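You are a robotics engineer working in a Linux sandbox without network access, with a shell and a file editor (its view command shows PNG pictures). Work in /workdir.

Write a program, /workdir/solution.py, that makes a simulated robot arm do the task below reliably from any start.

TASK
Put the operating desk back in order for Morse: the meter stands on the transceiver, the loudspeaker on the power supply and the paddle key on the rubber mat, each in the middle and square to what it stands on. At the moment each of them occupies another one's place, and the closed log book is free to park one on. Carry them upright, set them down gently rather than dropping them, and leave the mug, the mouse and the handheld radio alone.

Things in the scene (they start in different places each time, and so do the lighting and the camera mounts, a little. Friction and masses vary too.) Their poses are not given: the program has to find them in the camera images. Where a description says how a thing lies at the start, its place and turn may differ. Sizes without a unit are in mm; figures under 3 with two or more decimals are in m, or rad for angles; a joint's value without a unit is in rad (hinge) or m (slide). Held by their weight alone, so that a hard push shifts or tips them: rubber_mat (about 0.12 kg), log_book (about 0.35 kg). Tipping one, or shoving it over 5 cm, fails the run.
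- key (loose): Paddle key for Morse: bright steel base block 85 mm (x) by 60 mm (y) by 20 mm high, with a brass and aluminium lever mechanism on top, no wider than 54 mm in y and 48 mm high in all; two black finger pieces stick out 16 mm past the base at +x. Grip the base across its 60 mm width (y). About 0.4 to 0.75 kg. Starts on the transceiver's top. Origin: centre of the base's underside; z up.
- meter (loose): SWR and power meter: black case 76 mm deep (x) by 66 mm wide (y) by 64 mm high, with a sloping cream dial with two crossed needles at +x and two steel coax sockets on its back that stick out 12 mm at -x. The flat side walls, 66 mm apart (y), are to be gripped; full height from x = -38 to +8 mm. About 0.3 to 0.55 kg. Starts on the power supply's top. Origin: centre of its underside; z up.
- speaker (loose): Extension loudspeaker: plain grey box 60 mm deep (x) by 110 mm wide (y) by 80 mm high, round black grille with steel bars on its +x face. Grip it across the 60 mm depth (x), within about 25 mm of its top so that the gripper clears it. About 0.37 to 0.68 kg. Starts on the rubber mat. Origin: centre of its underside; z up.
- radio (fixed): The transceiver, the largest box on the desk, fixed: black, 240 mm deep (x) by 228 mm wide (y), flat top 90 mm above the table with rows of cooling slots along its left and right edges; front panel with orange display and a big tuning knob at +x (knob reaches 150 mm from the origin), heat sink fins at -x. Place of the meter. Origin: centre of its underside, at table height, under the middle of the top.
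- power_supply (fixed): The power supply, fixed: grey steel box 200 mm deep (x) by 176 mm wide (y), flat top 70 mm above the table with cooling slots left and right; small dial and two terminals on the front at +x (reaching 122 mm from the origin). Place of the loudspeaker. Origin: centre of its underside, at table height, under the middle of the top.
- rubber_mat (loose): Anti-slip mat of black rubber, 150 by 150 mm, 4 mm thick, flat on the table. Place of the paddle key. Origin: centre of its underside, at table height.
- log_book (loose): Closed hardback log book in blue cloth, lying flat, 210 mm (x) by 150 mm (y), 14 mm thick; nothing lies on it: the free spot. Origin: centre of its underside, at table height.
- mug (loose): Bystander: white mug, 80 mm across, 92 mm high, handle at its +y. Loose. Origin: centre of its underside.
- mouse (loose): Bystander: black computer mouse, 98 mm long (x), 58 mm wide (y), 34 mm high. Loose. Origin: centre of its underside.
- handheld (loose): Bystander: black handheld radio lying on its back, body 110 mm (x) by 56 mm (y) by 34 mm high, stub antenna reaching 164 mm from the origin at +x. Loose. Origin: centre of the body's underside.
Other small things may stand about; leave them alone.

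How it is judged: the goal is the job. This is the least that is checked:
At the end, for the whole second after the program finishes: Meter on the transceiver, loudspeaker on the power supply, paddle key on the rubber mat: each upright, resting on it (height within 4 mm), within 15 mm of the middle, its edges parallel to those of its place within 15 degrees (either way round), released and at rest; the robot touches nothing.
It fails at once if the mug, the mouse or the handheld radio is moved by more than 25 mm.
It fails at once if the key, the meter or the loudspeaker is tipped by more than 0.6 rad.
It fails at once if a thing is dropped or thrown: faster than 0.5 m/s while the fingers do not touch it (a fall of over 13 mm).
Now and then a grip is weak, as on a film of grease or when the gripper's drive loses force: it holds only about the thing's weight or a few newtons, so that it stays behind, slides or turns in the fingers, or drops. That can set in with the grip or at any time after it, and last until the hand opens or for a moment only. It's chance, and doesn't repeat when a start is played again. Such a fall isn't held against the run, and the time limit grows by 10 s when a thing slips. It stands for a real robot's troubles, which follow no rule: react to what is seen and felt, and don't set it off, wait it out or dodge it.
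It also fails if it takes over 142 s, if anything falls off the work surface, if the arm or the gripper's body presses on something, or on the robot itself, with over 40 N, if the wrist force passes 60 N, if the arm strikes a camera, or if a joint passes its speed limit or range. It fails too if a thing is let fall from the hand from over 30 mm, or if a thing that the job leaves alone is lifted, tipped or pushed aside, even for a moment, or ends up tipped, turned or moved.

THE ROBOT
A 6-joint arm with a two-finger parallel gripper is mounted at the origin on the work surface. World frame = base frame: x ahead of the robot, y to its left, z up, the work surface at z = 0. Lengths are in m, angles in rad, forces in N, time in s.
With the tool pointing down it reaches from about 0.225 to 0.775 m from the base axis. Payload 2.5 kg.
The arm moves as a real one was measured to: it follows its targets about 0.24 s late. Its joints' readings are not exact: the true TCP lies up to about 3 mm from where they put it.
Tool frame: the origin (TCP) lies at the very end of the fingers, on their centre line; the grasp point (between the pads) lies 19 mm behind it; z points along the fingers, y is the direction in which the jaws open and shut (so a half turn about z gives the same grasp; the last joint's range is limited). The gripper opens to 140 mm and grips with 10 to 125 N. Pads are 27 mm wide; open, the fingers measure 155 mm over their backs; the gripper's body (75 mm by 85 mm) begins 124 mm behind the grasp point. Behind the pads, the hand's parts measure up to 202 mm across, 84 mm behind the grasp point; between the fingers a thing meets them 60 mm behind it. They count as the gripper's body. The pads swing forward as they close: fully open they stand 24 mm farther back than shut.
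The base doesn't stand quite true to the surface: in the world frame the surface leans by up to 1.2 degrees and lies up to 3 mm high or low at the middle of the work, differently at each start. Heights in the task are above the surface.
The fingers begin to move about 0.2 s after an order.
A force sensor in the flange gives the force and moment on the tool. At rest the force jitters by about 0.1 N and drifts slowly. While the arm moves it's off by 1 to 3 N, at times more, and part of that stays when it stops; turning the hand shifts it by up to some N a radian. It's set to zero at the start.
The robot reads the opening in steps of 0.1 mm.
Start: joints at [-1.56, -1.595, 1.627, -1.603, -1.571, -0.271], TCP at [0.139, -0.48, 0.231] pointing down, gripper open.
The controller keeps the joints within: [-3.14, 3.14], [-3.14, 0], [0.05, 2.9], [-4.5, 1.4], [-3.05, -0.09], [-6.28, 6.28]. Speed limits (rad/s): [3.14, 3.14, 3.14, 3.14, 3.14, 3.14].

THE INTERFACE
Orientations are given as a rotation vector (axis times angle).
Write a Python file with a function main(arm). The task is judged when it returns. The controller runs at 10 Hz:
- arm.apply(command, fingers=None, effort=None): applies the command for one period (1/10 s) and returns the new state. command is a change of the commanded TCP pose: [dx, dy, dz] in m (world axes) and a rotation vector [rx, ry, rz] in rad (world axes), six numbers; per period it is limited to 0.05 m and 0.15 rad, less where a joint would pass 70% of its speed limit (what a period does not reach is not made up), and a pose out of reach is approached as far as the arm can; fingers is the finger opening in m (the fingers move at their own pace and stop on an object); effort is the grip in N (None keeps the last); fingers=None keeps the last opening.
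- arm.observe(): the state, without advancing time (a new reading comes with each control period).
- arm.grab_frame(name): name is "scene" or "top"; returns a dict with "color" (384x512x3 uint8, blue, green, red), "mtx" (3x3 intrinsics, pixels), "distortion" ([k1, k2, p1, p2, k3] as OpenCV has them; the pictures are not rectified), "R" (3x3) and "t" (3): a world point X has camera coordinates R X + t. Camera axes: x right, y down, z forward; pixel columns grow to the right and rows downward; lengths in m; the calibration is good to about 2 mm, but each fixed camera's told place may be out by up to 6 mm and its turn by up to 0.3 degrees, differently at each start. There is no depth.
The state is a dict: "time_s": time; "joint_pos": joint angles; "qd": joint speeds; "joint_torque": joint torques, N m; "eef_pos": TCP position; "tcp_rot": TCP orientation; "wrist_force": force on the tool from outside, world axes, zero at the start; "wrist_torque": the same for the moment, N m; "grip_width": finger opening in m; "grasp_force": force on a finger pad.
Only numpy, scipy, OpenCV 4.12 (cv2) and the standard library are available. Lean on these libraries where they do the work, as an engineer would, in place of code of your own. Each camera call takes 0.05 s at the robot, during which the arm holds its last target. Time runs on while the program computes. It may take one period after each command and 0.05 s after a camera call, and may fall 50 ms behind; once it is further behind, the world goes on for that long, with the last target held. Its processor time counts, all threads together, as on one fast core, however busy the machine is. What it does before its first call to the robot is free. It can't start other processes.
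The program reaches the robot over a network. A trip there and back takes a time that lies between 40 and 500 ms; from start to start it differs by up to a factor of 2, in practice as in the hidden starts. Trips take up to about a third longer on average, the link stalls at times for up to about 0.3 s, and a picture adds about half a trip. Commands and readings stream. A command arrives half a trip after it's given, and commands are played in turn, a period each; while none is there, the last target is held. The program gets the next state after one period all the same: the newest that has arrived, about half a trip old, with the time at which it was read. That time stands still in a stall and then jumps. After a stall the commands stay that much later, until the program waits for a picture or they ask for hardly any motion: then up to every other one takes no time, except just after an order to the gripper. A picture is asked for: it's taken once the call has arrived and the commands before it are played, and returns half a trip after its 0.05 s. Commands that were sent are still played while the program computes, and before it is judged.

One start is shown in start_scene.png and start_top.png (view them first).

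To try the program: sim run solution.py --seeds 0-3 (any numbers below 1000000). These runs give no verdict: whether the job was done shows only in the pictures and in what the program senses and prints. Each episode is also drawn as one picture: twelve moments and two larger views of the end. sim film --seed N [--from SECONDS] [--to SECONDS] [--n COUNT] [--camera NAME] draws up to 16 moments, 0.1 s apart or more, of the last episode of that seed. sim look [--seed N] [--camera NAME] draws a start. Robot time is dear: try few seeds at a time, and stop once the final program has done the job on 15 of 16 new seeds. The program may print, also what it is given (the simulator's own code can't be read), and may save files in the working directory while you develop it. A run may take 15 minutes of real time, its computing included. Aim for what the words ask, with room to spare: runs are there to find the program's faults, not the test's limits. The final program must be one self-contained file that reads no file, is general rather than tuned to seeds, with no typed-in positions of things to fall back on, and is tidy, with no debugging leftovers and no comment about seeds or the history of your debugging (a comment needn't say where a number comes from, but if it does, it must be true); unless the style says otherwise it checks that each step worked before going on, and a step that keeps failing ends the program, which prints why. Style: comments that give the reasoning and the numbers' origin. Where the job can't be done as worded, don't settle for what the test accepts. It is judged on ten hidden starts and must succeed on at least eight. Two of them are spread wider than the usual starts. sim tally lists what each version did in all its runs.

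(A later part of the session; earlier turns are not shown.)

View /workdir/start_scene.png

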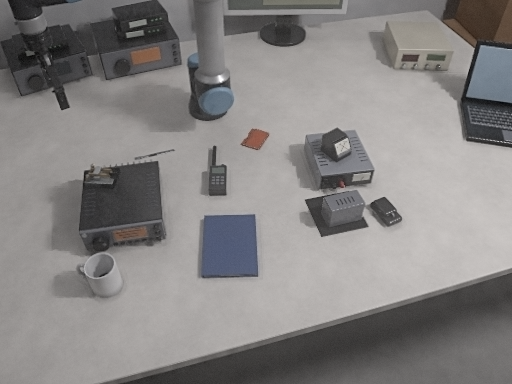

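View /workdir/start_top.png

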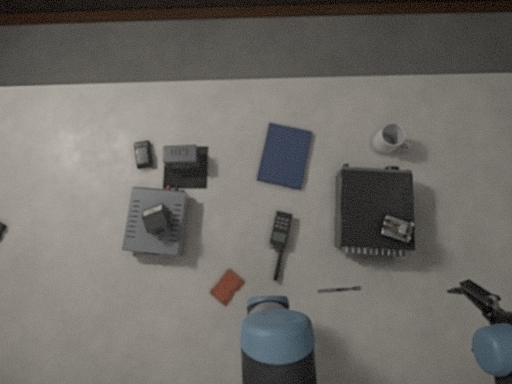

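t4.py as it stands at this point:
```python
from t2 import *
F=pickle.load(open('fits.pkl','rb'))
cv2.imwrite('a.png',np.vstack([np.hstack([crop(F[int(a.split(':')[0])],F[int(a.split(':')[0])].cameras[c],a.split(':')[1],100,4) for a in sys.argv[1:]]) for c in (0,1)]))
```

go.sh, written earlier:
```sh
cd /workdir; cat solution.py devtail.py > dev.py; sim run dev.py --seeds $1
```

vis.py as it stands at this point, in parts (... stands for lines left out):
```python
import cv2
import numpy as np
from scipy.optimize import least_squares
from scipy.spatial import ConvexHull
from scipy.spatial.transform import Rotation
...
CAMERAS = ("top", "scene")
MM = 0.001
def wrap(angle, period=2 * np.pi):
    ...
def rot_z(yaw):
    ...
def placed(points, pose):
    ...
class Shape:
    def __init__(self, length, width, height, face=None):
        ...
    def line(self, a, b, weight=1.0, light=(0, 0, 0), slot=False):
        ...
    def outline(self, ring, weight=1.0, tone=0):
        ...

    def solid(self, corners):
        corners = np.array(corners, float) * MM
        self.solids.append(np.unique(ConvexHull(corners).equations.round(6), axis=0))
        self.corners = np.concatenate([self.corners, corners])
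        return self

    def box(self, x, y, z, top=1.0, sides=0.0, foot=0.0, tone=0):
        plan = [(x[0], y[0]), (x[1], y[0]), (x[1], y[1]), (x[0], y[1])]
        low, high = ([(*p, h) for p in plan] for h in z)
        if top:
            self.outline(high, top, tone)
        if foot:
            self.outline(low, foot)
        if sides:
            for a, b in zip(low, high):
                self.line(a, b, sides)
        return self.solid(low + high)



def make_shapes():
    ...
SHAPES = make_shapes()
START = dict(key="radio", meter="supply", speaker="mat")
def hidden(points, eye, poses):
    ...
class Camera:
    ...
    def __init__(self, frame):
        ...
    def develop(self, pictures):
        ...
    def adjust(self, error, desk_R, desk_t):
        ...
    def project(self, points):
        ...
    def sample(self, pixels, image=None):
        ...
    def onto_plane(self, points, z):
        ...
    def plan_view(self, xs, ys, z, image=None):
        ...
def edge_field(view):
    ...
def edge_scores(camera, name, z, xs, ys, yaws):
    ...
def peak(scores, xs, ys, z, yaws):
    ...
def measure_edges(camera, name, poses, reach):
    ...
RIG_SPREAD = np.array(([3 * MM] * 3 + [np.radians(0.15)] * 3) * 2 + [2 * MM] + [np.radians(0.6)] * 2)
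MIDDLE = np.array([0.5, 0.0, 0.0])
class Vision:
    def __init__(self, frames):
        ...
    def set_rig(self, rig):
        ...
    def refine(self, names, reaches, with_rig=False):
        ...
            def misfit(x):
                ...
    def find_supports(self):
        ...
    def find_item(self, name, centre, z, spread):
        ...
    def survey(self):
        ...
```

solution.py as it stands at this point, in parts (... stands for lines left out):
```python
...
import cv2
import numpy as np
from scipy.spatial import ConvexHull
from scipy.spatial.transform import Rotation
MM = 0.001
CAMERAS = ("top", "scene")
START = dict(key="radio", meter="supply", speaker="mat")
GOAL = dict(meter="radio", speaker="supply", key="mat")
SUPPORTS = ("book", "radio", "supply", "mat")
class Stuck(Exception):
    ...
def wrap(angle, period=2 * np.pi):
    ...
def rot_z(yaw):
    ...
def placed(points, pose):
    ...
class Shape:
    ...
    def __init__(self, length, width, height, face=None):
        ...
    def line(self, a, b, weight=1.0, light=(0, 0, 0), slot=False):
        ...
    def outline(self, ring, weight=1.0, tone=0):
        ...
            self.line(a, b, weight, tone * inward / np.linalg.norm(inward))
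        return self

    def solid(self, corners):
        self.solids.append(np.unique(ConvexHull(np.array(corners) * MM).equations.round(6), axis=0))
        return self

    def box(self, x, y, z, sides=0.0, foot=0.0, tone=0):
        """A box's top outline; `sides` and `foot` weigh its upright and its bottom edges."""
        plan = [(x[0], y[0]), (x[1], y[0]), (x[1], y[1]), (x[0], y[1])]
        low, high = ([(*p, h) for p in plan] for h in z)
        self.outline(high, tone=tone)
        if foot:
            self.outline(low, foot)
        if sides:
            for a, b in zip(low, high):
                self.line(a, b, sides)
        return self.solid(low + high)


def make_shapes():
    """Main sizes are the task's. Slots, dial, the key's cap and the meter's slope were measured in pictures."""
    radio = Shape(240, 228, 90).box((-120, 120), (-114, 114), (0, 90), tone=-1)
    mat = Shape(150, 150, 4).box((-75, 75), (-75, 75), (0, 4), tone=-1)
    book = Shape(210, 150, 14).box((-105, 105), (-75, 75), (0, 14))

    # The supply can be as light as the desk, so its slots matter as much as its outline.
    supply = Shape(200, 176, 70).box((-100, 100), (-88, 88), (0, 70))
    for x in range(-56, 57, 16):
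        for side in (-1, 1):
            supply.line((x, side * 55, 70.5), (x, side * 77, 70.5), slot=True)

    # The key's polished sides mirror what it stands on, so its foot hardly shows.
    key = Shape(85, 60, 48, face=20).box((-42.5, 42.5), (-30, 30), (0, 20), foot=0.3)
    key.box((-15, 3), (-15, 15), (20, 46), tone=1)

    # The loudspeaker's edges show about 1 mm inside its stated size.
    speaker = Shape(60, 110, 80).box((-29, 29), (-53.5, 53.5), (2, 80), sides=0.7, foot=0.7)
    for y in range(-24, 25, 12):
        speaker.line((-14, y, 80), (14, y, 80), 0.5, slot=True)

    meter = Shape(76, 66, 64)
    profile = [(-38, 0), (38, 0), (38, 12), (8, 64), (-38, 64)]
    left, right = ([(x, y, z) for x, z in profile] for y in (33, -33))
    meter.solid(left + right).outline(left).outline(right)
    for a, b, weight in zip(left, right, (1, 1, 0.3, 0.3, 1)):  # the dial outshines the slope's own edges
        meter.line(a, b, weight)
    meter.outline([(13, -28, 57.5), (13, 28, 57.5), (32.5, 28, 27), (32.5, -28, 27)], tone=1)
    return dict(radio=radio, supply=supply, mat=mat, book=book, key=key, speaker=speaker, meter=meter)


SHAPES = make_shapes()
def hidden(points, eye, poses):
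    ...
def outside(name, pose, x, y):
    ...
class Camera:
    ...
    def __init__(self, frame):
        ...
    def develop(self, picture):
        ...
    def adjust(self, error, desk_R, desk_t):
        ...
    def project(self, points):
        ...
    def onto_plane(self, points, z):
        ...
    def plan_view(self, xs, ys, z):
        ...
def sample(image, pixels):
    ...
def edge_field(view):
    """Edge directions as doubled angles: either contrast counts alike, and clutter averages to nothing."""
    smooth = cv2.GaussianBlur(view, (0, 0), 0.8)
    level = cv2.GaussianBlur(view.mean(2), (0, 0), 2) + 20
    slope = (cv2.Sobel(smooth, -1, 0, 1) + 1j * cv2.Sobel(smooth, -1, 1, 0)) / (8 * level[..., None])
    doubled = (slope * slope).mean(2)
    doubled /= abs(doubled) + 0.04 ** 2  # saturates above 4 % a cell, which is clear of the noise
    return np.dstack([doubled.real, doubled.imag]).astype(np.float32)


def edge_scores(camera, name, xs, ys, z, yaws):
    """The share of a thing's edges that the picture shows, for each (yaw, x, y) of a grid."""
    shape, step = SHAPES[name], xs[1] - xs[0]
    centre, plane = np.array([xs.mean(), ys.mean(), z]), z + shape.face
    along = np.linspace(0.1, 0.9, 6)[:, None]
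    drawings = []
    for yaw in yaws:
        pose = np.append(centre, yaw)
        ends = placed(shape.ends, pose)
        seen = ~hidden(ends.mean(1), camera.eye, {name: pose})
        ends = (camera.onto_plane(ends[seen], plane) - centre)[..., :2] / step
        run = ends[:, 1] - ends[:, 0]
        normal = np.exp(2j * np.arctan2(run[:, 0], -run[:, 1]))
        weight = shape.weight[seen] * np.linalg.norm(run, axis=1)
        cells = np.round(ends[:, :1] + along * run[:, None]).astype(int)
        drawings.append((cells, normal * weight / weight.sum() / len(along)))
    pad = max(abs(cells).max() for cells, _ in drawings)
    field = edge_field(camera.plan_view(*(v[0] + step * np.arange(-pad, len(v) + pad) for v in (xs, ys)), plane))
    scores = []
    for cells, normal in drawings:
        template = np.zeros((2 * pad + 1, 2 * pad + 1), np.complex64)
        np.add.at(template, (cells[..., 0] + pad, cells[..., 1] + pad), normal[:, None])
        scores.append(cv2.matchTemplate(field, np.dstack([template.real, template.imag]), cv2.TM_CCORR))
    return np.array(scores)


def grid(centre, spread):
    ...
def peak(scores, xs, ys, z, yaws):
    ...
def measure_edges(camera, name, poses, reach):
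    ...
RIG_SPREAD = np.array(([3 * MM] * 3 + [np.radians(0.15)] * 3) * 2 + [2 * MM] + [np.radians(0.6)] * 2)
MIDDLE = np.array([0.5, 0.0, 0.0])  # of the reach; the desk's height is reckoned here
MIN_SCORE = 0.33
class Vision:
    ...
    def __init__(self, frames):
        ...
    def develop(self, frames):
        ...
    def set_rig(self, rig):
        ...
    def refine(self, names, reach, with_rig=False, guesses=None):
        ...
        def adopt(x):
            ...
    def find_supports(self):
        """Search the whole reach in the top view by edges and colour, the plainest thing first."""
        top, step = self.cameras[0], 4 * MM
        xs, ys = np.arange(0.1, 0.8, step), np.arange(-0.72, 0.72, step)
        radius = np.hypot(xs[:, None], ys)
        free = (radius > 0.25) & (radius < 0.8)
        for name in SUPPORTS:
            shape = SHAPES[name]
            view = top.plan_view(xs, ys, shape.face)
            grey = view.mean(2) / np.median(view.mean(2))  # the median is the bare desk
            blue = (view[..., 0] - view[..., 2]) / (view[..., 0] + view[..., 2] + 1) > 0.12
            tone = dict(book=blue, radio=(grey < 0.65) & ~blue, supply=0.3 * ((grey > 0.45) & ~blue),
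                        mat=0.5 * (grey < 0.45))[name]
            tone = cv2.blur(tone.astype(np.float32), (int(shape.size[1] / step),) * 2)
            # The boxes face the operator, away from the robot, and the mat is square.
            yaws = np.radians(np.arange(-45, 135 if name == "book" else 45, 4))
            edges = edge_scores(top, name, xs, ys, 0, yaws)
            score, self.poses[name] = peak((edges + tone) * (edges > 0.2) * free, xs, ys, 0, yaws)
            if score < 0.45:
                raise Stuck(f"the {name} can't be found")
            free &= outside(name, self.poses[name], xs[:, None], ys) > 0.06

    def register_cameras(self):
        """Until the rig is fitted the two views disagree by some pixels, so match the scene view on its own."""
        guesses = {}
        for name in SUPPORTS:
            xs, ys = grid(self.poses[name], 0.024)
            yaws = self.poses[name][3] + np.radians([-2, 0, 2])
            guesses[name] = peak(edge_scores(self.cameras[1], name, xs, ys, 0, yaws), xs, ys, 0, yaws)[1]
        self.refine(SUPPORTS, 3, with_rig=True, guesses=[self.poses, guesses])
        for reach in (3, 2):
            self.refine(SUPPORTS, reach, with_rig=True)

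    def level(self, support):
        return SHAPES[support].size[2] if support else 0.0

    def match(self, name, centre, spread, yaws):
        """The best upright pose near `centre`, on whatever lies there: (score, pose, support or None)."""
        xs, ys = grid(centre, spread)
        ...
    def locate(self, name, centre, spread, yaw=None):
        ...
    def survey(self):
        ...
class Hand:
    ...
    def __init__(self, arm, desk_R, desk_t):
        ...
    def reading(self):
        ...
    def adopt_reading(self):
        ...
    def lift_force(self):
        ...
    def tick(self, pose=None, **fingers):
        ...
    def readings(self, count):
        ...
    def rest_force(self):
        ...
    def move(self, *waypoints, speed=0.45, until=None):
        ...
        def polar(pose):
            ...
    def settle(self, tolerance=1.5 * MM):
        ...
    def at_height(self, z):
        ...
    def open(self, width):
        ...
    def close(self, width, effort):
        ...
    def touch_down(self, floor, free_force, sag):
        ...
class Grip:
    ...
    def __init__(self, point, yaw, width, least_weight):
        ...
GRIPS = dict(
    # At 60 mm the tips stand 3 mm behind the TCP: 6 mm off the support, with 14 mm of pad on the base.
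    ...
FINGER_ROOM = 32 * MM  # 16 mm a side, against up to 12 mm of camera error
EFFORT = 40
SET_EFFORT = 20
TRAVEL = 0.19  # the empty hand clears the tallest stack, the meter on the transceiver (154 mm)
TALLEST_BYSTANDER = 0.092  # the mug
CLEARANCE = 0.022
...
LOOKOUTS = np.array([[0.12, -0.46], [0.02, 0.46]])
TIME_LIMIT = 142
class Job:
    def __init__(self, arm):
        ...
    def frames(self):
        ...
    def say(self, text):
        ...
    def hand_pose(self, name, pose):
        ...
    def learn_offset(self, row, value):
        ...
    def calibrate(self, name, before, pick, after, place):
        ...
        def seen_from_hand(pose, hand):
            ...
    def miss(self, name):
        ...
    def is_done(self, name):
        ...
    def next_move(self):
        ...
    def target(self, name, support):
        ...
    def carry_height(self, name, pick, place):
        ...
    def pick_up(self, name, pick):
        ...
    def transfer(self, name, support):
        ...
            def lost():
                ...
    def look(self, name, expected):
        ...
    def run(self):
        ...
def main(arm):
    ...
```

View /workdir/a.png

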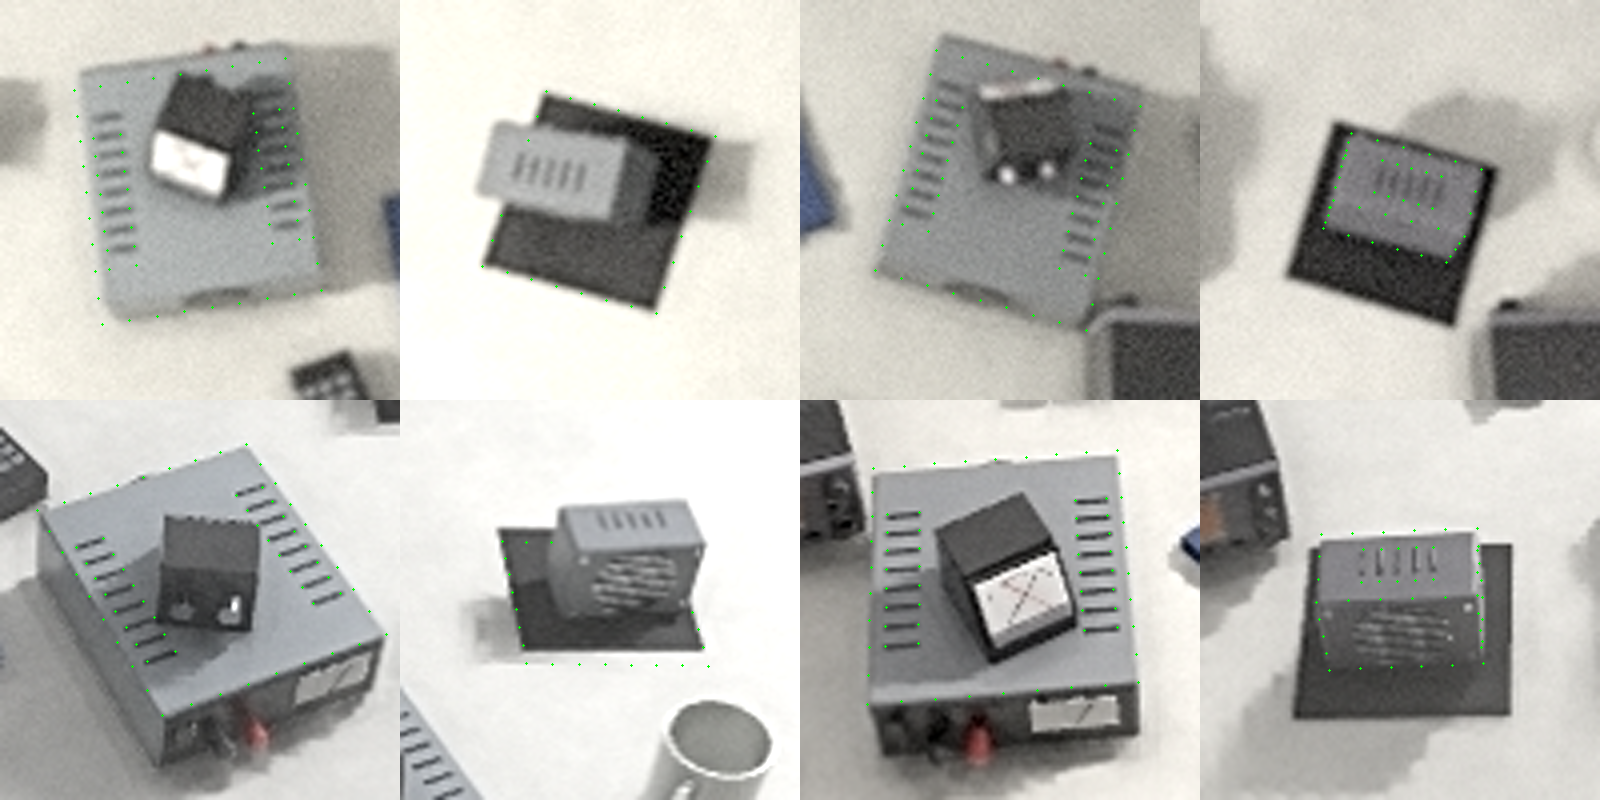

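```bash
cd /workdir; python3 - <<'E'
s=open('solution.py').read()
s=s.replace("supply = Shape(200, 176, 70).box((-100, 100), (-88, 88), (0, 70))","supply = Shape(200, 176, 70).box((-100, 100), (-88, 88), (0, 70), sides=0.3, foot=0.3)")
s=s.replace("""    doubled = (slope * slope).mean(2)
    doubled /= abs(doubled) + 0.04 ** 2  # saturates above 4 % a cell, which is clear of the noise
    return np.dstack([doubled.real, doubled.imag]).astype(np.float32)
""","""    doubled = (slope * slope).mean(2)
    field = cv2.GaussianBlur(np.dstack([doubled.real, doubled.imag]), (0, 0), 0.7)  # merges a slot's two flanks
    # It saturates above 4 % a cell, which is clear of the noise.
    return (field / (np.linalg.norm(field, axis=2, keepdims=True) + 0.04 ** 2)).astype(np.float32)
""")
s=s.replace('''def edge_scores(camera, name, xs, ys, z, yaws):
    """The share of a thing's edges that the picture shows, for each (yaw, x, y) of a grid."""
''','''def edge_scores(camera, name, xs, ys, z, yaws, face_only=False):
    """The share of a thing's edges that the picture shows, for each (yaw, x, y) of a grid.

    Edges off the thing's upper face get the perspective of the grid's middle, so a wide grid should leave them out.
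    """
''')
s=s.replace("""        ends = (camera.onto_plane(ends[seen]""","""        if face_only:
            seen &= ends[..., 2].min(1) > plane - MM
        ends = (camera.onto_plane(ends[seen]""")
s=s.replace("edges = edge_scores(top, name, xs, ys, 0, yaws)","edges = edge_scores(top, name, xs, ys, 0, yaws, face_only=True)")
a=s.index("    def register_cameras"); b=s.index("    def level(")
s=s[:a]+'''    def rematch(self, name, cameras):
        xs, ys = grid(self.poses[name], 0.024)
        yaws = self.poses[name][3] + np.radians(np.arange(-4, 5, 2))
        return peak(sum(edge_scores(camera, name, xs, ys, 0, yaws) for camera in cameras), xs, ys, 0, yaws)[1]

    def register_cameras(self):
        """Fit the rig to the supports. Until then the views disagree by some pixels, so each is matched alone.

        The supply joins later: from above alone its faint match can be out by a slot's pitch.
        """
        clear = ("book", "radio", "mat")
        guesses = [{name: self.rematch(name, [camera]) for name in clear} for camera in self.cameras]
        self.refine(clear, 2, with_rig=True, guesses=guesses)
        self.refine(clear, 2, with_rig=True)
        self.poses["supply"] = self.rematch("supply", self.cameras)
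        for _ in range(2):
            self.refine(SUPPORTS, 2, with_rig=True)

'''+s[b:]
open('solution.py','w').write(s)
E
OMP_NUM_THREADS=1 python3 t2.py; python3 t3.py | head -50;  python3 t4.py 0:supply 0:mat 3:supply 22:speaker
```

View /workdir/a.png

```text
0 1.9s boo [0.65 0.97] 5.7 rad [0.93 0.93] 2.5 sup [0.84 0.86] 9.5 mat [0.98 0.86] 5.8 key [0.75 0.86] 2.5 met [0.62 0.96] 8.7 spe [0.84 0.77] 6.3 1.6 True
1 1.7s boo [0.66 0.94] 0.5 rad [0.66 0.98] 0.1 sup [0.83 0.79] 0.5 mat [0.96 0.93] 0.9 key [0.84 0.83] 0.2 met [0.81 0.84] 0.5 spe [0.82 0.85] 1.0 1.4 True
2 1.8s boo [0.77 0.9 ] 0.1 rad [0.87 0.92] 0.2 sup [0.85 0.87] 0.2 mat [0.96 0.93] 0.1 key [0.73 0.89] 0.4 met [0.77 0.84] 0.3 spe [0.87 0.75] 0.3 1.6 True
3 1.7s boo [0.65 0.97] 0.2 rad [0.75 0.96] 0.2 sup [0.79 0.92] 16.5 mat [0.96 0.95] 0.1 key [0.87 0.83] 0.3 met [0.77 0.85] 0.3 spe [0.89 0.84] 1.2 2.1 True
4 1.7s boo [0.71 0.72] 0.6 rad [0.73 0.96] 0.4 sup [0.82 0.9 ] 0.3 mat [0.98 0.97] 0.3 key [0.87 0.9 ] 0.3 met [0.66 0.88] 0.3 spe [0.82 0.68] 0.9 1.2 True
5 1.7s boo [0.73 0.99] 0.2 rad [0.92 0.88] 0.7 sup [0.78 0.91] 0.3 mat [0.93 0.96] 0.3 key [0.79 0.81] 0.3 met [0.7  0.84] 0.2 spe [0.8  0.81] 0.4 1.7 True
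6 2.0s boo [0.69 0.98] 0.4 rad [0.94 0.95] 0.3 sup [0.78 0.9 ] 0.1 mat [0.98 0.96] 0.3 key [0.86 0.95] 0.1 met [0.8  0.77] 0.3 spe [0.86 0.77] 0.8 1.3 True
7 1.7s boo [0.85 0.91] 0.5 rad [0.88 0.95] 0.6 sup [0.76 0.97] 0.6 mat [0.99 0.95] 0.4 key [0.84 0.84] 0.5 met [0.71 0.9 ] 0.4 spe [0.74 0.79] 0.4 1.4 True
8 1.8s boo [0.76 0.97] 0.1 rad [0.78 0.96] 0.1 sup [0.73 0.93] 0.1 mat [0.97 0.96] 0.2 key [0.85 0.9 ] 0.3 met [0.68 0.81] 0.0 spe [0.77 0.75] 0.5 1.2 True
9 1.8s boo [0.59 0.72] 0.8 rad [0.74 0.99] 0.4 sup [0.77 0.89] 0.9 mat [0.97 0.97] 0.3 key [0.81 0.92] 0.2 met [0.69 0.79] 1.0 spe [0.77 0.76] 1.4 1.3 True
10 1.7s boo [0.89 0.97] 0.6 rad [0.91 0.96] 0.5 sup [0.75 0.86] 0.6 mat [0.95 0.89] 0.4 key [0.8  0.84] 0.5 met [0.71 0.85] 0.4 spe [0.87 0.74] 0.4 1.1 True
11 1.7s boo [0.86 0.96] 0.3 rad [0.77 0.97] 0.2 sup [0.75 0.87] 0.4 mat [0.98 0.94] 0.2 key [0.88 0.92] 0.2 met [0.72 0.93] 0.3 spe [0.85 0.84] 0.3 0.7 True
12 1.7s boo [0.45 0.97] 2.6 rad [0.61 0.98] 0.8 sup [0.78 0.8 ] 0.6 mat [0.99 0.94] 1.5 key [0.85 0.84] 0.3 met [0.77 0.91] 0.5 spe [0.82 0.92] 1.2 1.4 True
13 1.8s boo [0.88 0.87] 1.7 rad [0.74 0.98] 0.9 sup [0.7  0.89] 1.1 mat [0.97 0.97] 0.8 key [0.75 0.82] 0.9 met [0.67 0.89] 1.4 spe [0.78 0.87] 0.7 0.9 True
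14 1.8s boo [0.85 0.81] 0.1 rad [0.91 0.97] 0.2 sup [0.74 0.82] 0.1 mat [0.96 0.87] 0.2 key [0.69 0.86] 0.1 met [0.73 0.87] 0.3 spe [0.84 0.81] 1.0 0.8 True
15 1.8s boo [0.67 0.92] 0.6 rad [0.82 0.97] 0.7 sup [0.79 0.76] 0.3 mat [0.98 0.97] 0.3 key [0.82 0.85] 0.4 met [0.72 0.83] 0.4 spe [0.82 0.9 ] 0.5 2.0 True
16 1.7s boo [0.53 0.88] 1.7 rad [0.85 0.99] 1.0 sup [0.76 0.88] 0.6 mat [0.97 0.96] 0.7 key [0.82 0.88] 1.0 met [0.68 0.92] 0.7 spe [0.87 0.76] 1.4 1.6 True
17 1.7s boo [0.71 0.6 ] 1.7 rad [0.96 0.92] 0.8 sup [0.79 0.86] 1.0 mat [0.95 0.95] 0.9 key [0.82 0.93] 0.8 met [0.75 0.93] 1.2 spe [0.82 0.81] 0.3 1.3 True
18 1.7s boo [0.54 0.95] 0.6 rad [0.85 0.95] 0.5 sup [0.79 0.85] 0.4 mat [0.96 0.99] 0.3 key [0.83 0.88] 0.6 met [0.64 0.84] 0.3 spe [0.79 0.78] 1.6 1.3 True
19 1.7s boo [0.86 0.87] 0.1 rad [0.84 0.95] 0.0 sup [0.77 0.87] 0.1 mat [0.98 0.95] 0.3 key [0.83 0.9 ] 0.5 met [0.73 0.94] 0.3 spe [0.82 0.81] 1.1 0.9 True
20 1.5s boo [0.61 0.97] 0.2 rad [0.9  0.98] 0.3 sup [0.74 0.9 ] 0.2 mat [0.96 0.96] 0.3 key [0.85 0.95] 0.3 met [0.75 0.89] 0.3 spe [0.76 0.81] 0.3 1.3 True
21 1.8s boo [0.71 0.98] 0.6 rad [0.89 0.97] 0.7 sup [0.73 0.87] 1.9 mat [0.99 0.97] 0.5 key [0.72 0.95] 0.8 met [0.78 0.78] 0.6 spe [0.74 0.9 ] 0.6 1.5 True
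22 1.8s boo [0.82 0.96] 0.2 rad [0.95 0.92] 0.2 sup [0.82 0.79] 0.1 mat [0.97 0.96] 0.2 key [0.9  0.87] 0.2 met [0.63 0.91] 1.0 spe [0.75 0.67] 5.8 0.7 True
23 1.7s boo [0.82 0.75] 0.1 rad [0.92 0.97] 0.3 sup [0.8  0.83] 0.5 mat [0.96 0.97] 0.2 key [0.83 0.92] 0.3 met [0.76 0.76] 0.6 spe [0.88 0.78] 0.4 1.5 True
radio
   [0. 1. 0.] [-120.    0.   90.] 480 off [-1.5 -0.  -1.4] mad 0.22 w 0.87
   [1. 0. 0.] [   0. -114.   90.] 528 off [-0.   0.3 -0.5] mad 0.11 w 0.81
   [0. 1. 0.] [120.   0.  90.] 480 off [ 0.5 -0.   0.2] mad 0.15 w 0.88
   [1. 0. 0.] [  0. 114.  90.] 528 off [-0.  -0.4  0.6] mad 0.08 w 0.85
supply
   [0. 1. 0.] [-100.    0.   70.] 350 off [0.8 0.  0. ] mad 0.24 w 0.75
   [1. 0. 0.] [  0. -88.  70.] 427 off [0.  1.1 1.2] mad 0.37 w 0.67
   [0. 1. 0.] [100.   0.  70.] 380 off [1.4 0.  1.8] mad 0.25 w 0.90
   [1. 0. 0.] [ 0. 88. 70.] 414 off [-0.  -0.7 -0.1] mad 0.17 w 0.71
   [0. 1. 0.] [-100.    0.    0.] 159 off [ 0.1 -0.  -0.1] mad 0.43 w 0.19
   [1. 0. 0.] [  0. -88.   0.] 201 off [-0.   0.4 -0.6] mad 0.81 w 0.17
   [0. 0. 1.] [-100.  -88.    0.] 110 off [0.6 1.1 0. ] mad 0.33 w 0.12
   [0. 0. 1.] [100. -88.   0.] 90 off [-0.1  1.5  0. ] mad 0.39 w 0.17
   [0. 0. 1.] [-100.   88.    0.] 83 off [ 0.4 -0.7  0. ] mad 0.29 w 0.08
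   [0. 1. 0.] [-56.   0.  70.] 85 off [-0.1 -0.   0.4] mad 0.10 w 0.95
   [0. 1. 0.] [-40.   0.  70.] 81 off [-0.2 -0.   0.3] mad 0.11 w 0.93
   [0. 1. 0.] [-24.   0.  70.] 79 off [-0.2 -0.   0.3] mad 0.10 w 0.94
   [0. 1. 0.] [-8.  0. 70.] 77 off [-0.2 -0.   0.4] mad 0.10 w 0.94
   [0. 1. 0.] [ 8.  0. 70.] 79 off [-0.2  0.   0.2] mad 0.09 w 0.95
   [0. 1. 0.] [24.  0. 70.] 84 off [-0.2  0.   0.3] mad 0.09 w 0.94
   [0. 1. 0.] [40.  0. 70.] 89 off [-0.3  0.   0.3] mad 0.11 w 0.94
   [0. 1. 0.] [56.  0. 70.] 93 off [-0.2 -0.   0.4] mad 0.13 w 0.94
   [0. 1. 0.] [100.   0.   0.] 187 off [-2.7 -0.   2.3] mad 0.71 w 0.24
   [0. 0. 1.] [100.  88.   0.] 104 off [-0.6 -1.4 -0. ] mad 0.25 w 0.16
   [1. 0. 0.] [ 0. 88.  0.] 158 off [-0.  -0.6 -0.9] mad 0.61 w 0.16
mat
   [0. 1. 0.] [-75.   0.   4.] 203 off [-0.3  0.   0.5] mad 0.10 w 0.89
   [1. 0. 0.] [  0. -75.   4.] 322 off [ 0.  -0.1 -0.2] mad 0.09 w 0.80
   [0. 1. 0.] [75.  0.  4.] 322 off [-0.1  0.  -1.4] mad 0.09 w 0.90
   [1. 0. 0.] [ 0. 75.  4.] 246 off [0.  0.2 0.1] mad 0.08 w 0.82
book
   [0. 1. 0.] [-105.    0.   14.] 336 off [-1.1 -0.  -1.4] mad 0.17 w 0.83
   [1. 0. 0.] [  0. -75.  14.] 479 off [-0.  -1.3  1.6] mad 0.39 w 0.70
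   [0. 1. 0.] [105.   0.  14.] 332 off [ 0.4 -0.   0.6] mad 0.18 w 0.83
   [1. 0. 0.] [ 0. 75. 14.] 480 off [ 0.   0.9 -1.3] mad 0.18 w 0.78
key
   [0. 1. 0.] [-42.   0.  20.] 139 off [0.2 0.  0.1] mad 0.20 w 0.85
   [1. 0. 0.] [  0. -30.  20.] 180 off [ 0.  -0.   0.4] mad 0.20 w 0.87
   [0. 1. 0.] [42.  0. 20.] 144 off [-0.3 -0.   0.2] mad 0.26 w 0.79
   [1. 0. 0.] [ 0. 30. 20.] 185 off [ 0.  -0.   0.3] mad 0.14 w 0.87
   [0. 1. 0.] [-42.   0.   0.] 69 off [ 1.2  0.  -0.1] mad 0.84 w 0.22
   [1. 0. 0.] [  0. -30.   0.] 104 off [ 0.   2.4 -0.3] mad 0.89 w 0.21
   [0. 1. 0.] [-15.   0.  46.] 48 off [ 0.1  0.  -0.6] mad 0.15 w 0.93
   [1. 0. 0.] [  0. -15.  46.] 48 off [-0.  -0.1 -0.2] mad 0.26 w 0.76
   [0. 1. 0.] [ 3.  0. 46.] 48 off [-0.1 -0.  -0.5] mad 0.12 w 0.93
   [1. 0. 0.] [ 0. 15. 46.] 48 off [ 0.   0.  -0.4] mad 0.12 w 0.75
   [1. 0. 0.] [ 0. 30.  0.] 84 off [ 0.  -1.   0.1] mad 0.57 w 0.19
   [0. 1. 0.] [42.  0.  0.] 72 off [-0.8  0.  -0.1] mad 0.71 w 0.19
speaker
Traceback (most recent call last):
  File "/workdir/t3.py", line 35, in <module>
    cv2.imwrite('a.png',np.hstack([face('key',(0,0,46),X,Y,70,50,Z),face('key',(0,0,34),X,Y,70,50,Z),face('key',(0,0,20),X,Y,70,50,Z),face('meter',(23,0,38),sl,Y,70,50,np.cross(sl,Y)),face('meter',(0,33,32),-Z,X,70,50,Y),face('speaker',(0,0,80),Y,X,70,50,Z)]))
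                                   ~~~~^^^^^^^^^^^^^^^^^^^^^^^^^^^^
  File "/workdir/t3.py", line 30, in face
    if d@(V.rot_z(v.poses[n][3])@nrm)>.4: L.append(c.sample(c.project(P)))
                                                   ^^^^^^^^
AttributeError: 'Camera' object has no attribute 'sample'
```

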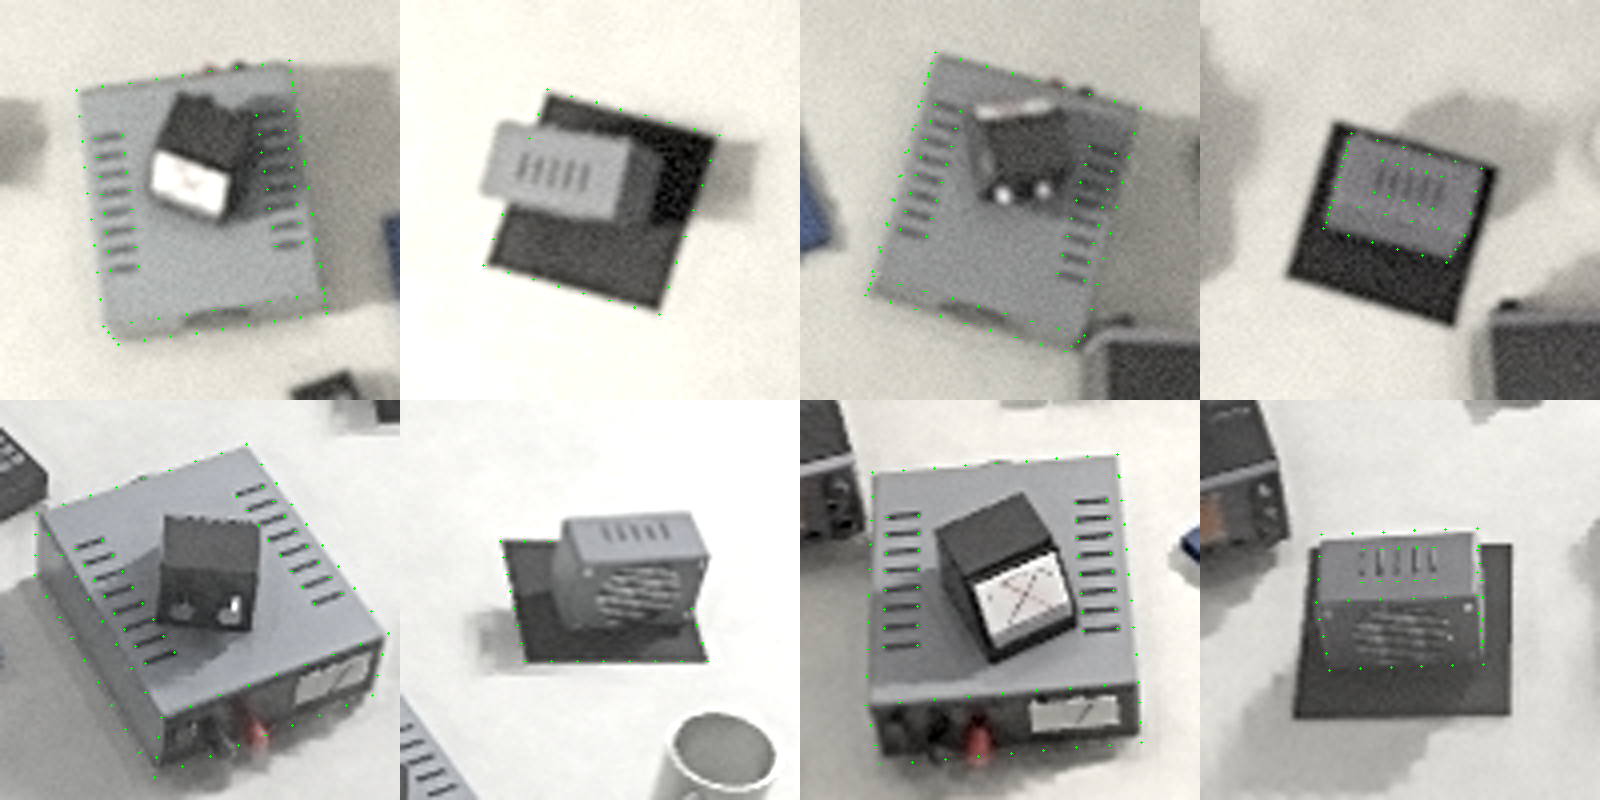

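```bash
cd /workdir; python3 - <<'E'
s=open('solution.py').read()
s=s.replace("def box(self, x, y, z, sides=0.0, foot=0.0, tone=0):","def box(self, x, y, z, top=1.0, sides=0.0, foot=0.0, tone=0):").replace("self.outline(high, tone=tone)","self.outline(high, top, tone)")
s=s.replace('''"""A box's top outline; `sides` and `foot` weigh its upright and its bottom edges."""''','''"""`top`, `sides` and `foot` weigh the box's upper, upright and bottom edges."""''')
s=s.replace("(-75, 75), (0, 14))","(-75, 75), (0, 14), top=0.4)  # cover, pages and shadow blur together")
open('solution.py','w').write(s)
E
time bash go.sh 0-1
```

```text
seed 0: ran (73.32 s, 2.04 s of it while the program computed)
  peaks (forces smoothed over 0.04 s; joint_speed as a share of its limit): {'wrist_N': 12.14, 'joint_speed': 0.49}
  printed:
      2.4 s  taking the key to the book
      9.1 s  width 58.1 weight 6.30
     14.9 s  touch 5.111811567899319 force -5.85
     17.5 s  the key is on the book: [1.4 6.5] mm 1.4 deg, offset [-1.9 -2.9] score 0.58
     17.5 s  taking the meter to the radio
     27.4 s  width 65.1 weight 3.91
     32.3 s  touch 5.680577541051737 force -3.49
     34.4 s  the meter is on the radio: [-0.4 -2. ] mm 1.1 deg, offset [-1.8 -2.5] score 0.50
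     34.4 s  taking the speaker to the supply
     43.0 s  width 59.2 weight 5.25
     48.4 s  touch 1.2190630650559946 force -4.96
     51.2 s  the speaker is on the supply: [ 0.9 -1.8] mm 2.0 deg, offset [-2.4 -2.4] score 0.43
     51.2 s  taking the key to the mat
     61.3 s  width 58.2 weight 6.30
     69.2 s  touch 1.9238016671580858 force -5.57
     71.7 s  the key is on the mat: [-0.1  1.6] mm -1.7 deg, offset [-2.2 -2.6] score 0.60
    The desk is in order.
    log 0.01795
seed 1: ran (70.74 s, 1.85 s of it while the program computed)
  peaks (forces smoothed over 0.04 s; joint_speed as a share of its limit): {'wrist_N': 46.85, 'joint_speed': 0.48}
  printed:
      2.2 s  taking the key to the book
      9.2 s  width 57.9 weight 6.24
     15.5 s  touch 4.547884286370502 force -5.94
     17.8 s  the key is on the book: [-2.1 13.7] mm 0.9 deg, offset [ 0.6 -6.8] score 0.60
     17.8 s  taking the meter to the radio
     25.2 s  width 65.3 weight 4.10
     30.2 s  touch -0.3160909398571138 force -3.39
     32.9 s  the meter is on the radio: [-0.6  1.6] mm 0.4 deg, offset [ 1.  -7.1] score 0.53
     32.9 s  taking the speaker to the supply
     43.6 s  width 59.2 weight 7.14
     48.9 s  touch 1.0290502088881741 force -6.72
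     51.4 s  the speaker is on the supply: [2.3 3. ] mm 0.2 deg, offset [-0.3 -7. ] score 0.36
     51.4 s  taking the key to the mat
     61.4 s  width 58.1 weight 6.59
     67.1 s  touch 12.636461854614513 force 39.72
     69.2 s  the key is on the mat: [ 0.3 -0.8] mm 0.8 deg, offset [-0.4 -7. ] score 0.70
    The desk is in order.
    log 0.04133
seed 0 drawn, picture: /workdir/pics/film_27_0.png
seed 1 drawn, picture: /workdir/pics/film_27_1.png
2 run

real	0m49.192s
user	0m0.023s
sys	0m0.009s
```

View /workdir/pics/film_27_1.png

```bash
cd /workdir; cat > lg.py <<'E'
import pickle,sys,numpy as np
np.set_printoptions(precision=2,suppress=True,linewidth=200)
L=pickle.load(open(f'logs/{sys.argv[1]}.pkl','rb')); a,b=map(float,sys.argv[2:4]); k=int(sys.argv[4]) if len(sys.argv)>4 else 1
for l in L['st'][::k]:
    if a<=l['time_s']<=b: print('%.2f'%l['time_s'],(l['eef_pos']*1e3).round(1),'dz %.1f'%(l['cmd'][2]*1e3),l['wrist_force'].round(1),l['wrist_torque'],'%.1f %.1f'%(l['grip_width']*1e3,l['grasp_force']),l['k'] or '')
E
python3 lg.py 0.04133 58.5 68
```

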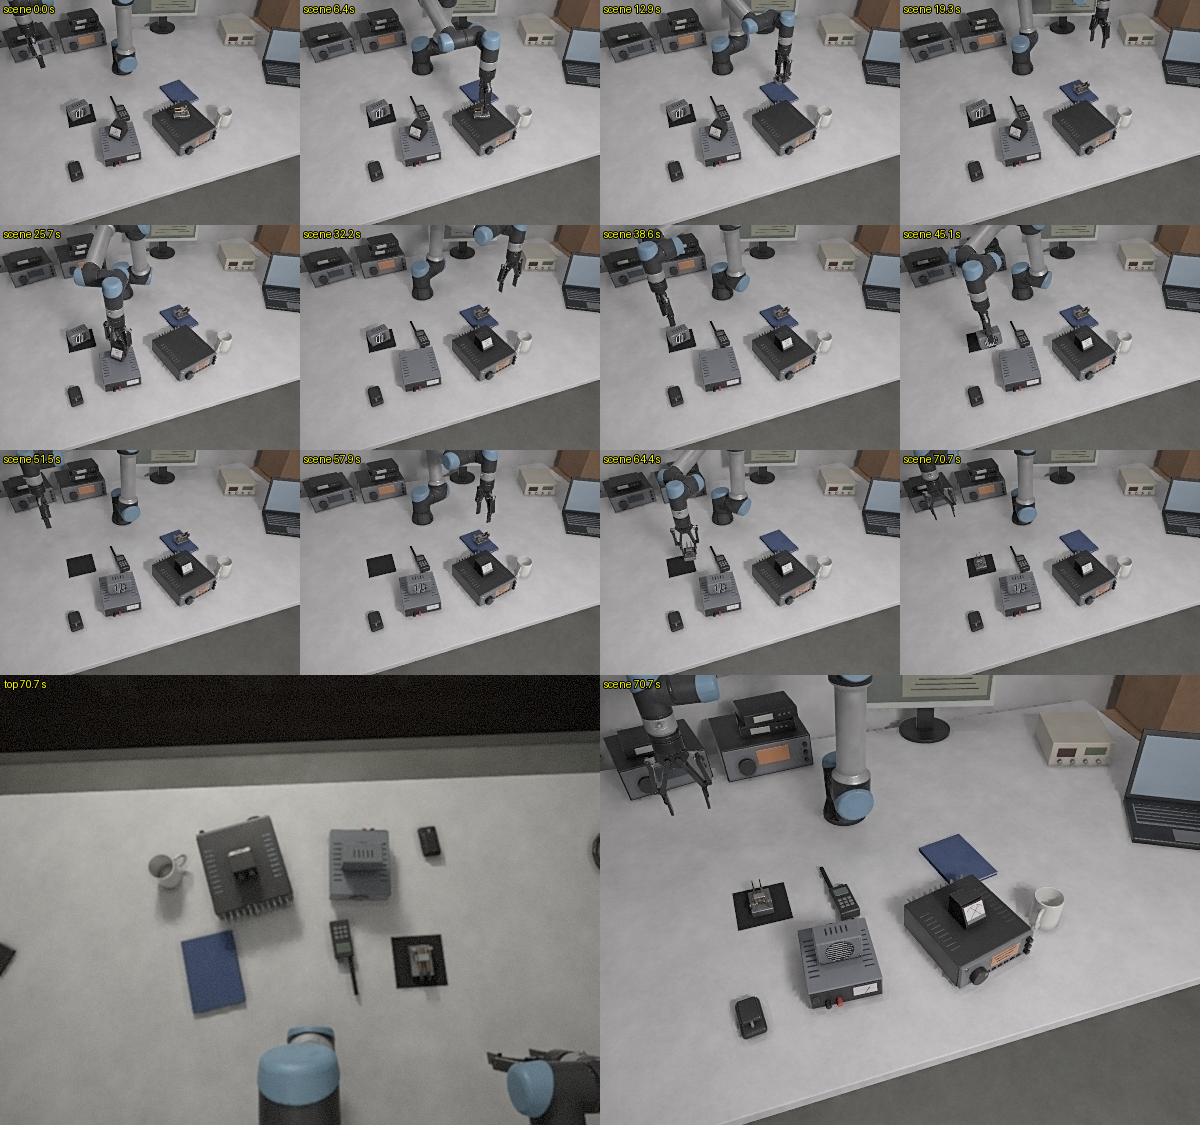

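```text
58.58 [356.2 282.6  82.5] dz -13.7 [ 0.6 -0.6  0.2] [-0.03 -0.02  0.01] 91.9 0.0 
58.67 [355.9 282.6  66.9] dz -10.3 [ 0.1 -0.6  0.1] [-0.02 -0.03  0.  ] 91.9 0.0 
58.77 [355.5 282.6  51.7] dz -6.4 [ 0.5  0.1 -0. ] [-0.01 -0.03 -0.  ] 91.9 0.0 
58.87 [355.1 282.6  39.3] dz -2.2 [-0.4 -0.1 -0.2] [-0.02 -0.02 -0.01] 91.9 0.0 
58.97 [354.7 282.5  30.2] dz 0.0 [-0.4  0.5 -0.2] [-0.01 -0.02 -0.01] 91.9 0.0 
59.07 [354.5 282.5  24.6] dz 0.0 [-0.5 -0.6 -0.5] [-0.02 -0.02 -0.01] 91.9 0.0 
59.17 [354.4 282.5  21.6] dz 0.0 [-0.1 -0.   0.3] [-0.03 -0.02  0.  ] 91.9 0.0 
59.27 [354.4 282.5  20.4] dz 0.0 [-0.6  0.   0.3] [-0.02 -0.03  0.  ] 91.9 0.0 
59.37 [354.4 282.5  19.8] dz 0.0 [-0.3 -0.3  0.4] [-0.02 -0.03  0.  ] 91.9 0.0 
59.48 [354.4 282.5  19.6] dz 0.0 [0.  0.2 0.3] [-0.02 -0.03  0.  ] 91.9 0.0 
59.57 [354.4 282.5  19.5] dz 0.0 [ 0.2 -0.2  0.4] [-0.02 -0.02  0.01] 91.9 0.0 
59.67 [354.4 282.5  19.4] dz 0.0 [0.2 0.1 0.2] [-0.01 -0.03  0.01] 91.9 0.0 {'fingers': np.float64(0.085936), 'effort': 40}
59.77 [354.4 282.5  19.4] dz 0.0 [ 0.1 -0.1  0.4] [-0.02 -0.02  0.01] 91.9 0.0 {'fingers': np.float64(0.079936), 'effort': 40}
59.88 [354.4 282.5  19.4] dz 0.0 [-0.  -0.   0.3] [-0.02 -0.02  0.  ] 86.4 0.0 {'fingers': np.float64(0.07393599999999999), 'effort': 40}
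59.98 [354.4 282.5  19.4] dz 0.0 [0.3 0.1 0.2] [-0.02 -0.02 -0.  ] 80.2 0.0 {'fingers': np.float64(0.06793599999999998), 'effort': 40}
60.08 [354.4 282.5  19.4] dz 0.0 [ 0.  -0.   0.1] [-0.02 -0.02  0.  ] 74.3 0.0 {'fingers': np.float64(0.06193599999999998), 'effort': 40}
60.17 [354.4 282.5  19.4] dz 0.0 [-0.2 -0.  -0. ] [-0.01 -0.03 -0.01] 68.3 0.0 {'fingers': np.float64(0.05593599999999997), 'effort': 40}
60.27 [354.4 282.5  19.4] dz 0.0 [-0.1 -0.   0. ] [-0.02 -0.03 -0.  ] 62.3 0.0 {'fingers': 0.039999999999999994}
60.38 [354.9 282.7  19.9] dz 0.0 [0.1 0.1 8. ] [ 0.1   0.   -0.01] 58.1 39.8 
60.47 [354.9 282.7  19.9] dz 0.0 [ 0.1 -0.7  7.9] [-0.06  0.02 -0.01] 58.1 39.8 
60.58 [354.9 282.7  19.9] dz 1.5 [-0.2 -0.6  7.8] [-0.05  0.03 -0.01] 58.1 39.8 
60.67 [354.9 282.7  20. ] dz 3.5 [1.4 0.6 1.4] [ 0.22 -0.59 -0.01] 58.1 39.8 
60.77 [354.1 282.4  20.4] dz 3.5 [-1.  -0.4 -6.2] [-0.05  0.05 -0.  ] 57.9 40.7 
60.88 [354.  282.3  22.4] dz 1.5 [-0.4  0.  -6. ] [-0.02 -0.02 -0.  ] 57.9 40.7 
60.97 [354.  282.3  24.8] dz 0.0 [-0.   0.3 -6.3] [-0.01 -0.03 -0.  ] 57.9 40.7 
61.08 [354.1 282.3  27. ] dz 0.0 [-0.5  0.  -5.9] [-0.02 -0.02 -0.  ] 57.9 40.7 
61.17 [354.1 282.3  28.1] dz 0.0 [-0.5 -0.4 -6.1] [-0.02 -0.02 -0.  ] 57.9 40.7 
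61.27 [354.1 282.3  28.5] dz 0.0 [-0.1 -0.1 -6.2] [-0.01 -0.02 -0.01] 57.9 40.7 
61.38 [354.1 282.3  28.8] dz 0.0 [-0.5 -0.2 -6.3] [-0.01 -0.03 -0.  ] 57.9 40.7 
61.48 [354.1 282.3  28.9] dz 4.5 [-0.5 -0.2 -6.3] [-0.01 -0.02 -0.01] 57.9 40.7 
61.57 [354.  282.2  29.4] dz 12.5 [-0.3 -1.  -7.1] [-0.09  0.04  0.  ] 57.0 51.6 
61.67 [354.  282.2  32.9] dz 18.0 [-0.3 -0.5 -6.8] [-0.01 -0.01 -0.  ] 57.0 51.6 
61.77 [354.2 282.2  41.1] dz 20.0 [-0.1 -0.1 -7.3] [-0.01 -0.02  0.  ] 57.0 51.6 
61.87 [354.7 282.3  53. ] dz 18.0 [-0.7 -0.2 -6.7] [-0.02 -0.02 -0.02] 57.0 51.6 
61.98 [355.5 282.2  70.7] dz 12.4 [-0.1  0.3 -6.5] [ 0.01 -0.01  0.  ] 57.0 51.6 
62.08 [356.9 281.1  87.4] dz 4.3 [-0.9 -0.  -5.2] [ 0.05  0.03 -0.  ] 57.0 51.6 
62.17 [359.2 278.7 100.3] dz -0.2 [ 0.1  0.4 -5.3] [0.06 0.03 0.  ] 57.0 51.6 
62.27 [363.3 273.9 109.7] dz -0.2 [-1.2  0.4 -5. ] [ 0.08  0.05 -0.  ] 57.0 51.6 
62.38 [369.7 265.9 114.8] dz -0.2 [-0.3  0.6 -6. ] [0.08 0.05 0.  ] 57.0 51.6 
62.48 [377.5 255.8 116.8] dz -0.3 [-0.4  1.  -6.5] [ 0.08  0.04 -0.  ] 57.0 51.6 
62.58 [386.9 243.  117.5] dz -0.3 [-0.1  0.8 -6.3] [0.1  0.01 0.  ] 57.0 51.6 
62.67 [397.6 227.4 117.8] dz -0.3 [ 0.5  0.8 -6.2] [ 0.1  -0.    0.01] 57.0 51.6 
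62.77 [409.  209.  117.7] dz -0.3 [ 0.9  2.4 -6.9] [ 0.08 -0.01  0.01] 57.0 51.6 
62.88 [420.9 187.7 117.5] dz -0.3 [ 0.7  1.1 -6.4] [ 0.09 -0.03  0.02] 57.0 51.6 
62.98 [432.5 163.6 117.2] dz -0.3 [ 1.6  2.  -5.4] [ 0.1  -0.06  0.03] 57.0 51.6 
63.08 [443.5 137.  117. ] dz -0.2 [ 1.3  2.2 -5.6] [ 0.07 -0.08  0.02] 57.0 51.6 
63.17 [453.3 107.9 116.7] dz -0.2 [ 2.   2.9 -6.5] [ 0.07 -0.09  0.04] 57.0 51.6 
63.27 [460.9  79.5 116.5] dz -0.2 [ 2.3  2.6 -6.2] [ 0.07 -0.11  0.05] 57.0 51.6 
63.38 [467.7  44.2 116.2] dz -0.1 [ 1.9  2.2 -6. ] [ 0.04 -0.12  0.06] 57.0 51.6 
63.48 [471.6  10.3 116. ] dz -0.1 [ 1.7  2.8 -6.4] [ 0.02 -0.13  0.05] 57.0 51.6 
63.57 [473.1 -21.3 115.9] dz -0.1 [ 2.7  3.4 -6.2] [ 0.   -0.14  0.08] 57.0 51.6 
63.67 [472.  -58.7 115.7] dz -0.0 [ 2.7  3.9 -5.1] [-0.01 -0.14  0.08] 57.0 51.6 
63.77 [468.5 -92.7 115.7] dz 0.0 [ 3.8  4.  -5.4] [-0.03 -0.13  0.08] 57.0 51.6 
63.88 [ 462.7 -125.7  115.6] dz 0.1 [ 3.1  5.4 -6.4] [-0.05 -0.12  0.09] 57.0 51.6 
63.98 [ 454.8 -157.2  115.6] dz 0.1 [ 2.4  4.8 -5.8] [-0.07 -0.11  0.1 ] 57.0 51.6 
64.07 [ 446.2 -184.3  115.6] dz 0.1 [ 2.1  5.5 -5.5] [-0.08 -0.09  0.11] 57.0 51.6 
64.17 [ 435.7 -211.7  115.7] dz 0.1 [ 1.3  5.8 -6. ] [-0.09 -0.07  0.11] 57.0 51.6 
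64.28 [ 423.5 -238.4  115.7] dz 0.1 [ 2.4  5.3 -5.2] [-0.09 -0.05  0.1 ] 57.0 51.6 
64.38 [ 412.1 -260.1  115.8] dz 0.1 [ 2.2  7.  -6.1] [-0.1  -0.03  0.13] 57.0 51.6 
64.47 [ 401.  -278.8  115.9] dz 0.1 [ 1.9  6.3 -6.4] [-0.1  -0.01  0.12] 57.0 51.6 
64.58 [ 390.9 -294.5  116. ] dz 0.1 [ 2.1  5.7 -6.1] [-0.1  -0.    0.12] 57.0 51.6 
64.67 [ 382.7 -306.3  116.1] dz 0.0 [ 2.6  6.4 -6.2] [-0.1   0.03  0.13] 57.0 51.6 
64.77 [ 375.4 -316.2  116.1] dz 0.0 [ 2.   6.6 -5.9] [-0.09  0.04  0.13] 57.0 51.6 
64.88 [ 369.7 -323.6  116.2] dz 0.0 [ 2.4  6.7 -5.6] [-0.09  0.04  0.13] 57.0 51.6 {'effort': 20}
64.97 [ 366.6 -327.5  116.2] dz -1.3 [ 2.3  7.5 -5.8] [-0.05  0.03  0.13] 57.0 51.6 
65.07 [ 365.1 -329.3  116.1] dz -3.8 [ 2.2  7.  -6.1] [-0.02  0.    0.12] 57.0 51.6 
65.17 [ 364.4 -330.3  115.2] dz -6.1 [ 2.3  7.5 -5.9] [-0.   -0.02  0.13] 57.0 51.6 
65.28 [ 364.  -330.8  112.5] dz -8.1 [ 2.2  7.2 -5.4] [ 0.01 -0.03  0.13] 57.0 51.6 
65.38 [ 363.8 -331.   108. ] dz -9.7 [ 2.3  6.8 -5.6] [ 0.01 -0.05  0.13] 57.0 51.6 
65.47 [ 363.7 -331.1  101.5] dz -10.8 [ 1.6  7.9 -5.6] [ 0.02 -0.04  0.14] 57.0 51.6 
65.57 [ 363.5 -331.1   94. ] dz -11.3 [ 2.4  7.3 -5.7] [ 0.02 -0.03  0.13] 57.0 51.6 
65.67 [ 363.4 -331.1   83.8] dz -11.3 [ 2.5  7.6 -5.3] [ 0.01 -0.04  0.13] 57.0 51.6 
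65.78 [ 363.2 -331.1   73.3] dz -10.8 [ 1.7  7.  -5.5] [ 0.02 -0.03  0.12] 57.0 51.6 
65.88 [ 363.1 -331.    62.4] dz -9.7 [ 1.9  6.8 -5.4] [ 0.01 -0.04  0.12] 57.0 51.6 
65.97 [ 362.9 -331.    51.7] dz -8.1 [ 2.6  6.6 -5.7] [ 0.02 -0.05  0.12] 57.0 51.6 
66.08 [ 362.7 -330.9   41.6] dz -6.1 [ 1.8  7.3 -5.4] [ 0.02 -0.04  0.13] 57.0 51.6 
66.17 [ 362.5 -330.8   33.5] dz -3.8 [ 1.5  7.  -6. ] [ 0.02 -0.04  0.13] 57.0 51.6 
66.28 [ 362.3 -330.7   25.5] dz -1.3 [ 1.9  7.9 -6.3] [ 0.01 -0.04  0.12] 57.0 51.6 
66.38 [ 362.2 -330.6   20.4] dz 0.0 [ 2.   7.1 -6. ] [ 0.01 -0.03  0.13] 57.0 51.6 
66.47 [ 362.2 -330.5   17.4] dz 0.0 [ 2.   7.2 -5.9] [ 0.02 -0.04  0.12] 57.0 51.6 
66.58 [ 362.2 -330.7   16.3] dz 0.0 [-5.3 19.  24.4] [3.54 2.7  0.02] 57.0 53.9 
66.67 [ 362.2 -330.8   16.2] dz 0.0 [-8.4 23.1 34.2] [ 4.96  3.81 -0.01] 57.0 54.7 
66.78 [ 362.3 -330.8   16.2] dz 0.0 [-9.7 24.9 38.7] [ 5.58  4.29 -0.02] 57.0 55.0 
66.88 [ 362.3 -330.8   16.1] dz 0.0 [-10.5  25.4  40.5] [ 5.86  4.49 -0.03] 57.0 55.2 
66.97 [ 362.3 -330.8   16.1] dz 0.0 [-11.   25.6  41.2] [ 5.97  4.57 -0.05] 57.0 55.3 
67.07 [ 362.3 -330.8   16.1] dz 4.1 [-11.1  25.8  41.4] [ 6.02  4.61 -0.04] 57.0 55.3 
67.17 [ 362.2 -330.7   16.3] dz 0.0 [-6.1 19.4 21.4] [ 3.73  2.88 -0.  ] 57.0 53.7 {'fingers': 0.092}
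67.27 [ 362.2 -330.6   16.8] dz 0.0 [ 2.1  7.  -5.8] [-0.01 -0.05  0.13] 57.0 51.6 
67.38 [ 362.3 -330.7   17.7] dz 0.0 [2.2 7.  0.4] [ 0.03 -0.05  0.12] 66.9 0.0 
67.47 [ 362.5 -331.    18.4] dz 0.0 [2.1 7.1 0.1] [ 0.03 -0.03  0.12] 89.6 0.0 
67.58 [ 362.5 -331.    18.7] dz 5.2 [ 1.7  7.1 -0.1] [ 0.03 -0.05  0.12] 91.9 0.0 
67.67 [ 362.4 -330.9   19.4] dz 14.8 [ 2.1  6.9 -0.3] [ 0.03 -0.04  0.13] 91.9 0.0 
67.78 [ 362.4 -330.8   23.5] dz 22.7 [ 1.9  7.3 -0.8] [ 0.04 -0.04  0.14] 91.9 0.0 
67.88 [ 362.6 -331.    33.4] dz 27.9 [ 2.4  7.2 -1.3] [ 0.03 -0.04  0.12] 91.9 0.0 
67.97 [ 363.1 -331.4   50.1] dz 29.7 [ 1.4  6.9 -0.5] [ 0.03 -0.04  0.13] 91.9 0.0
```

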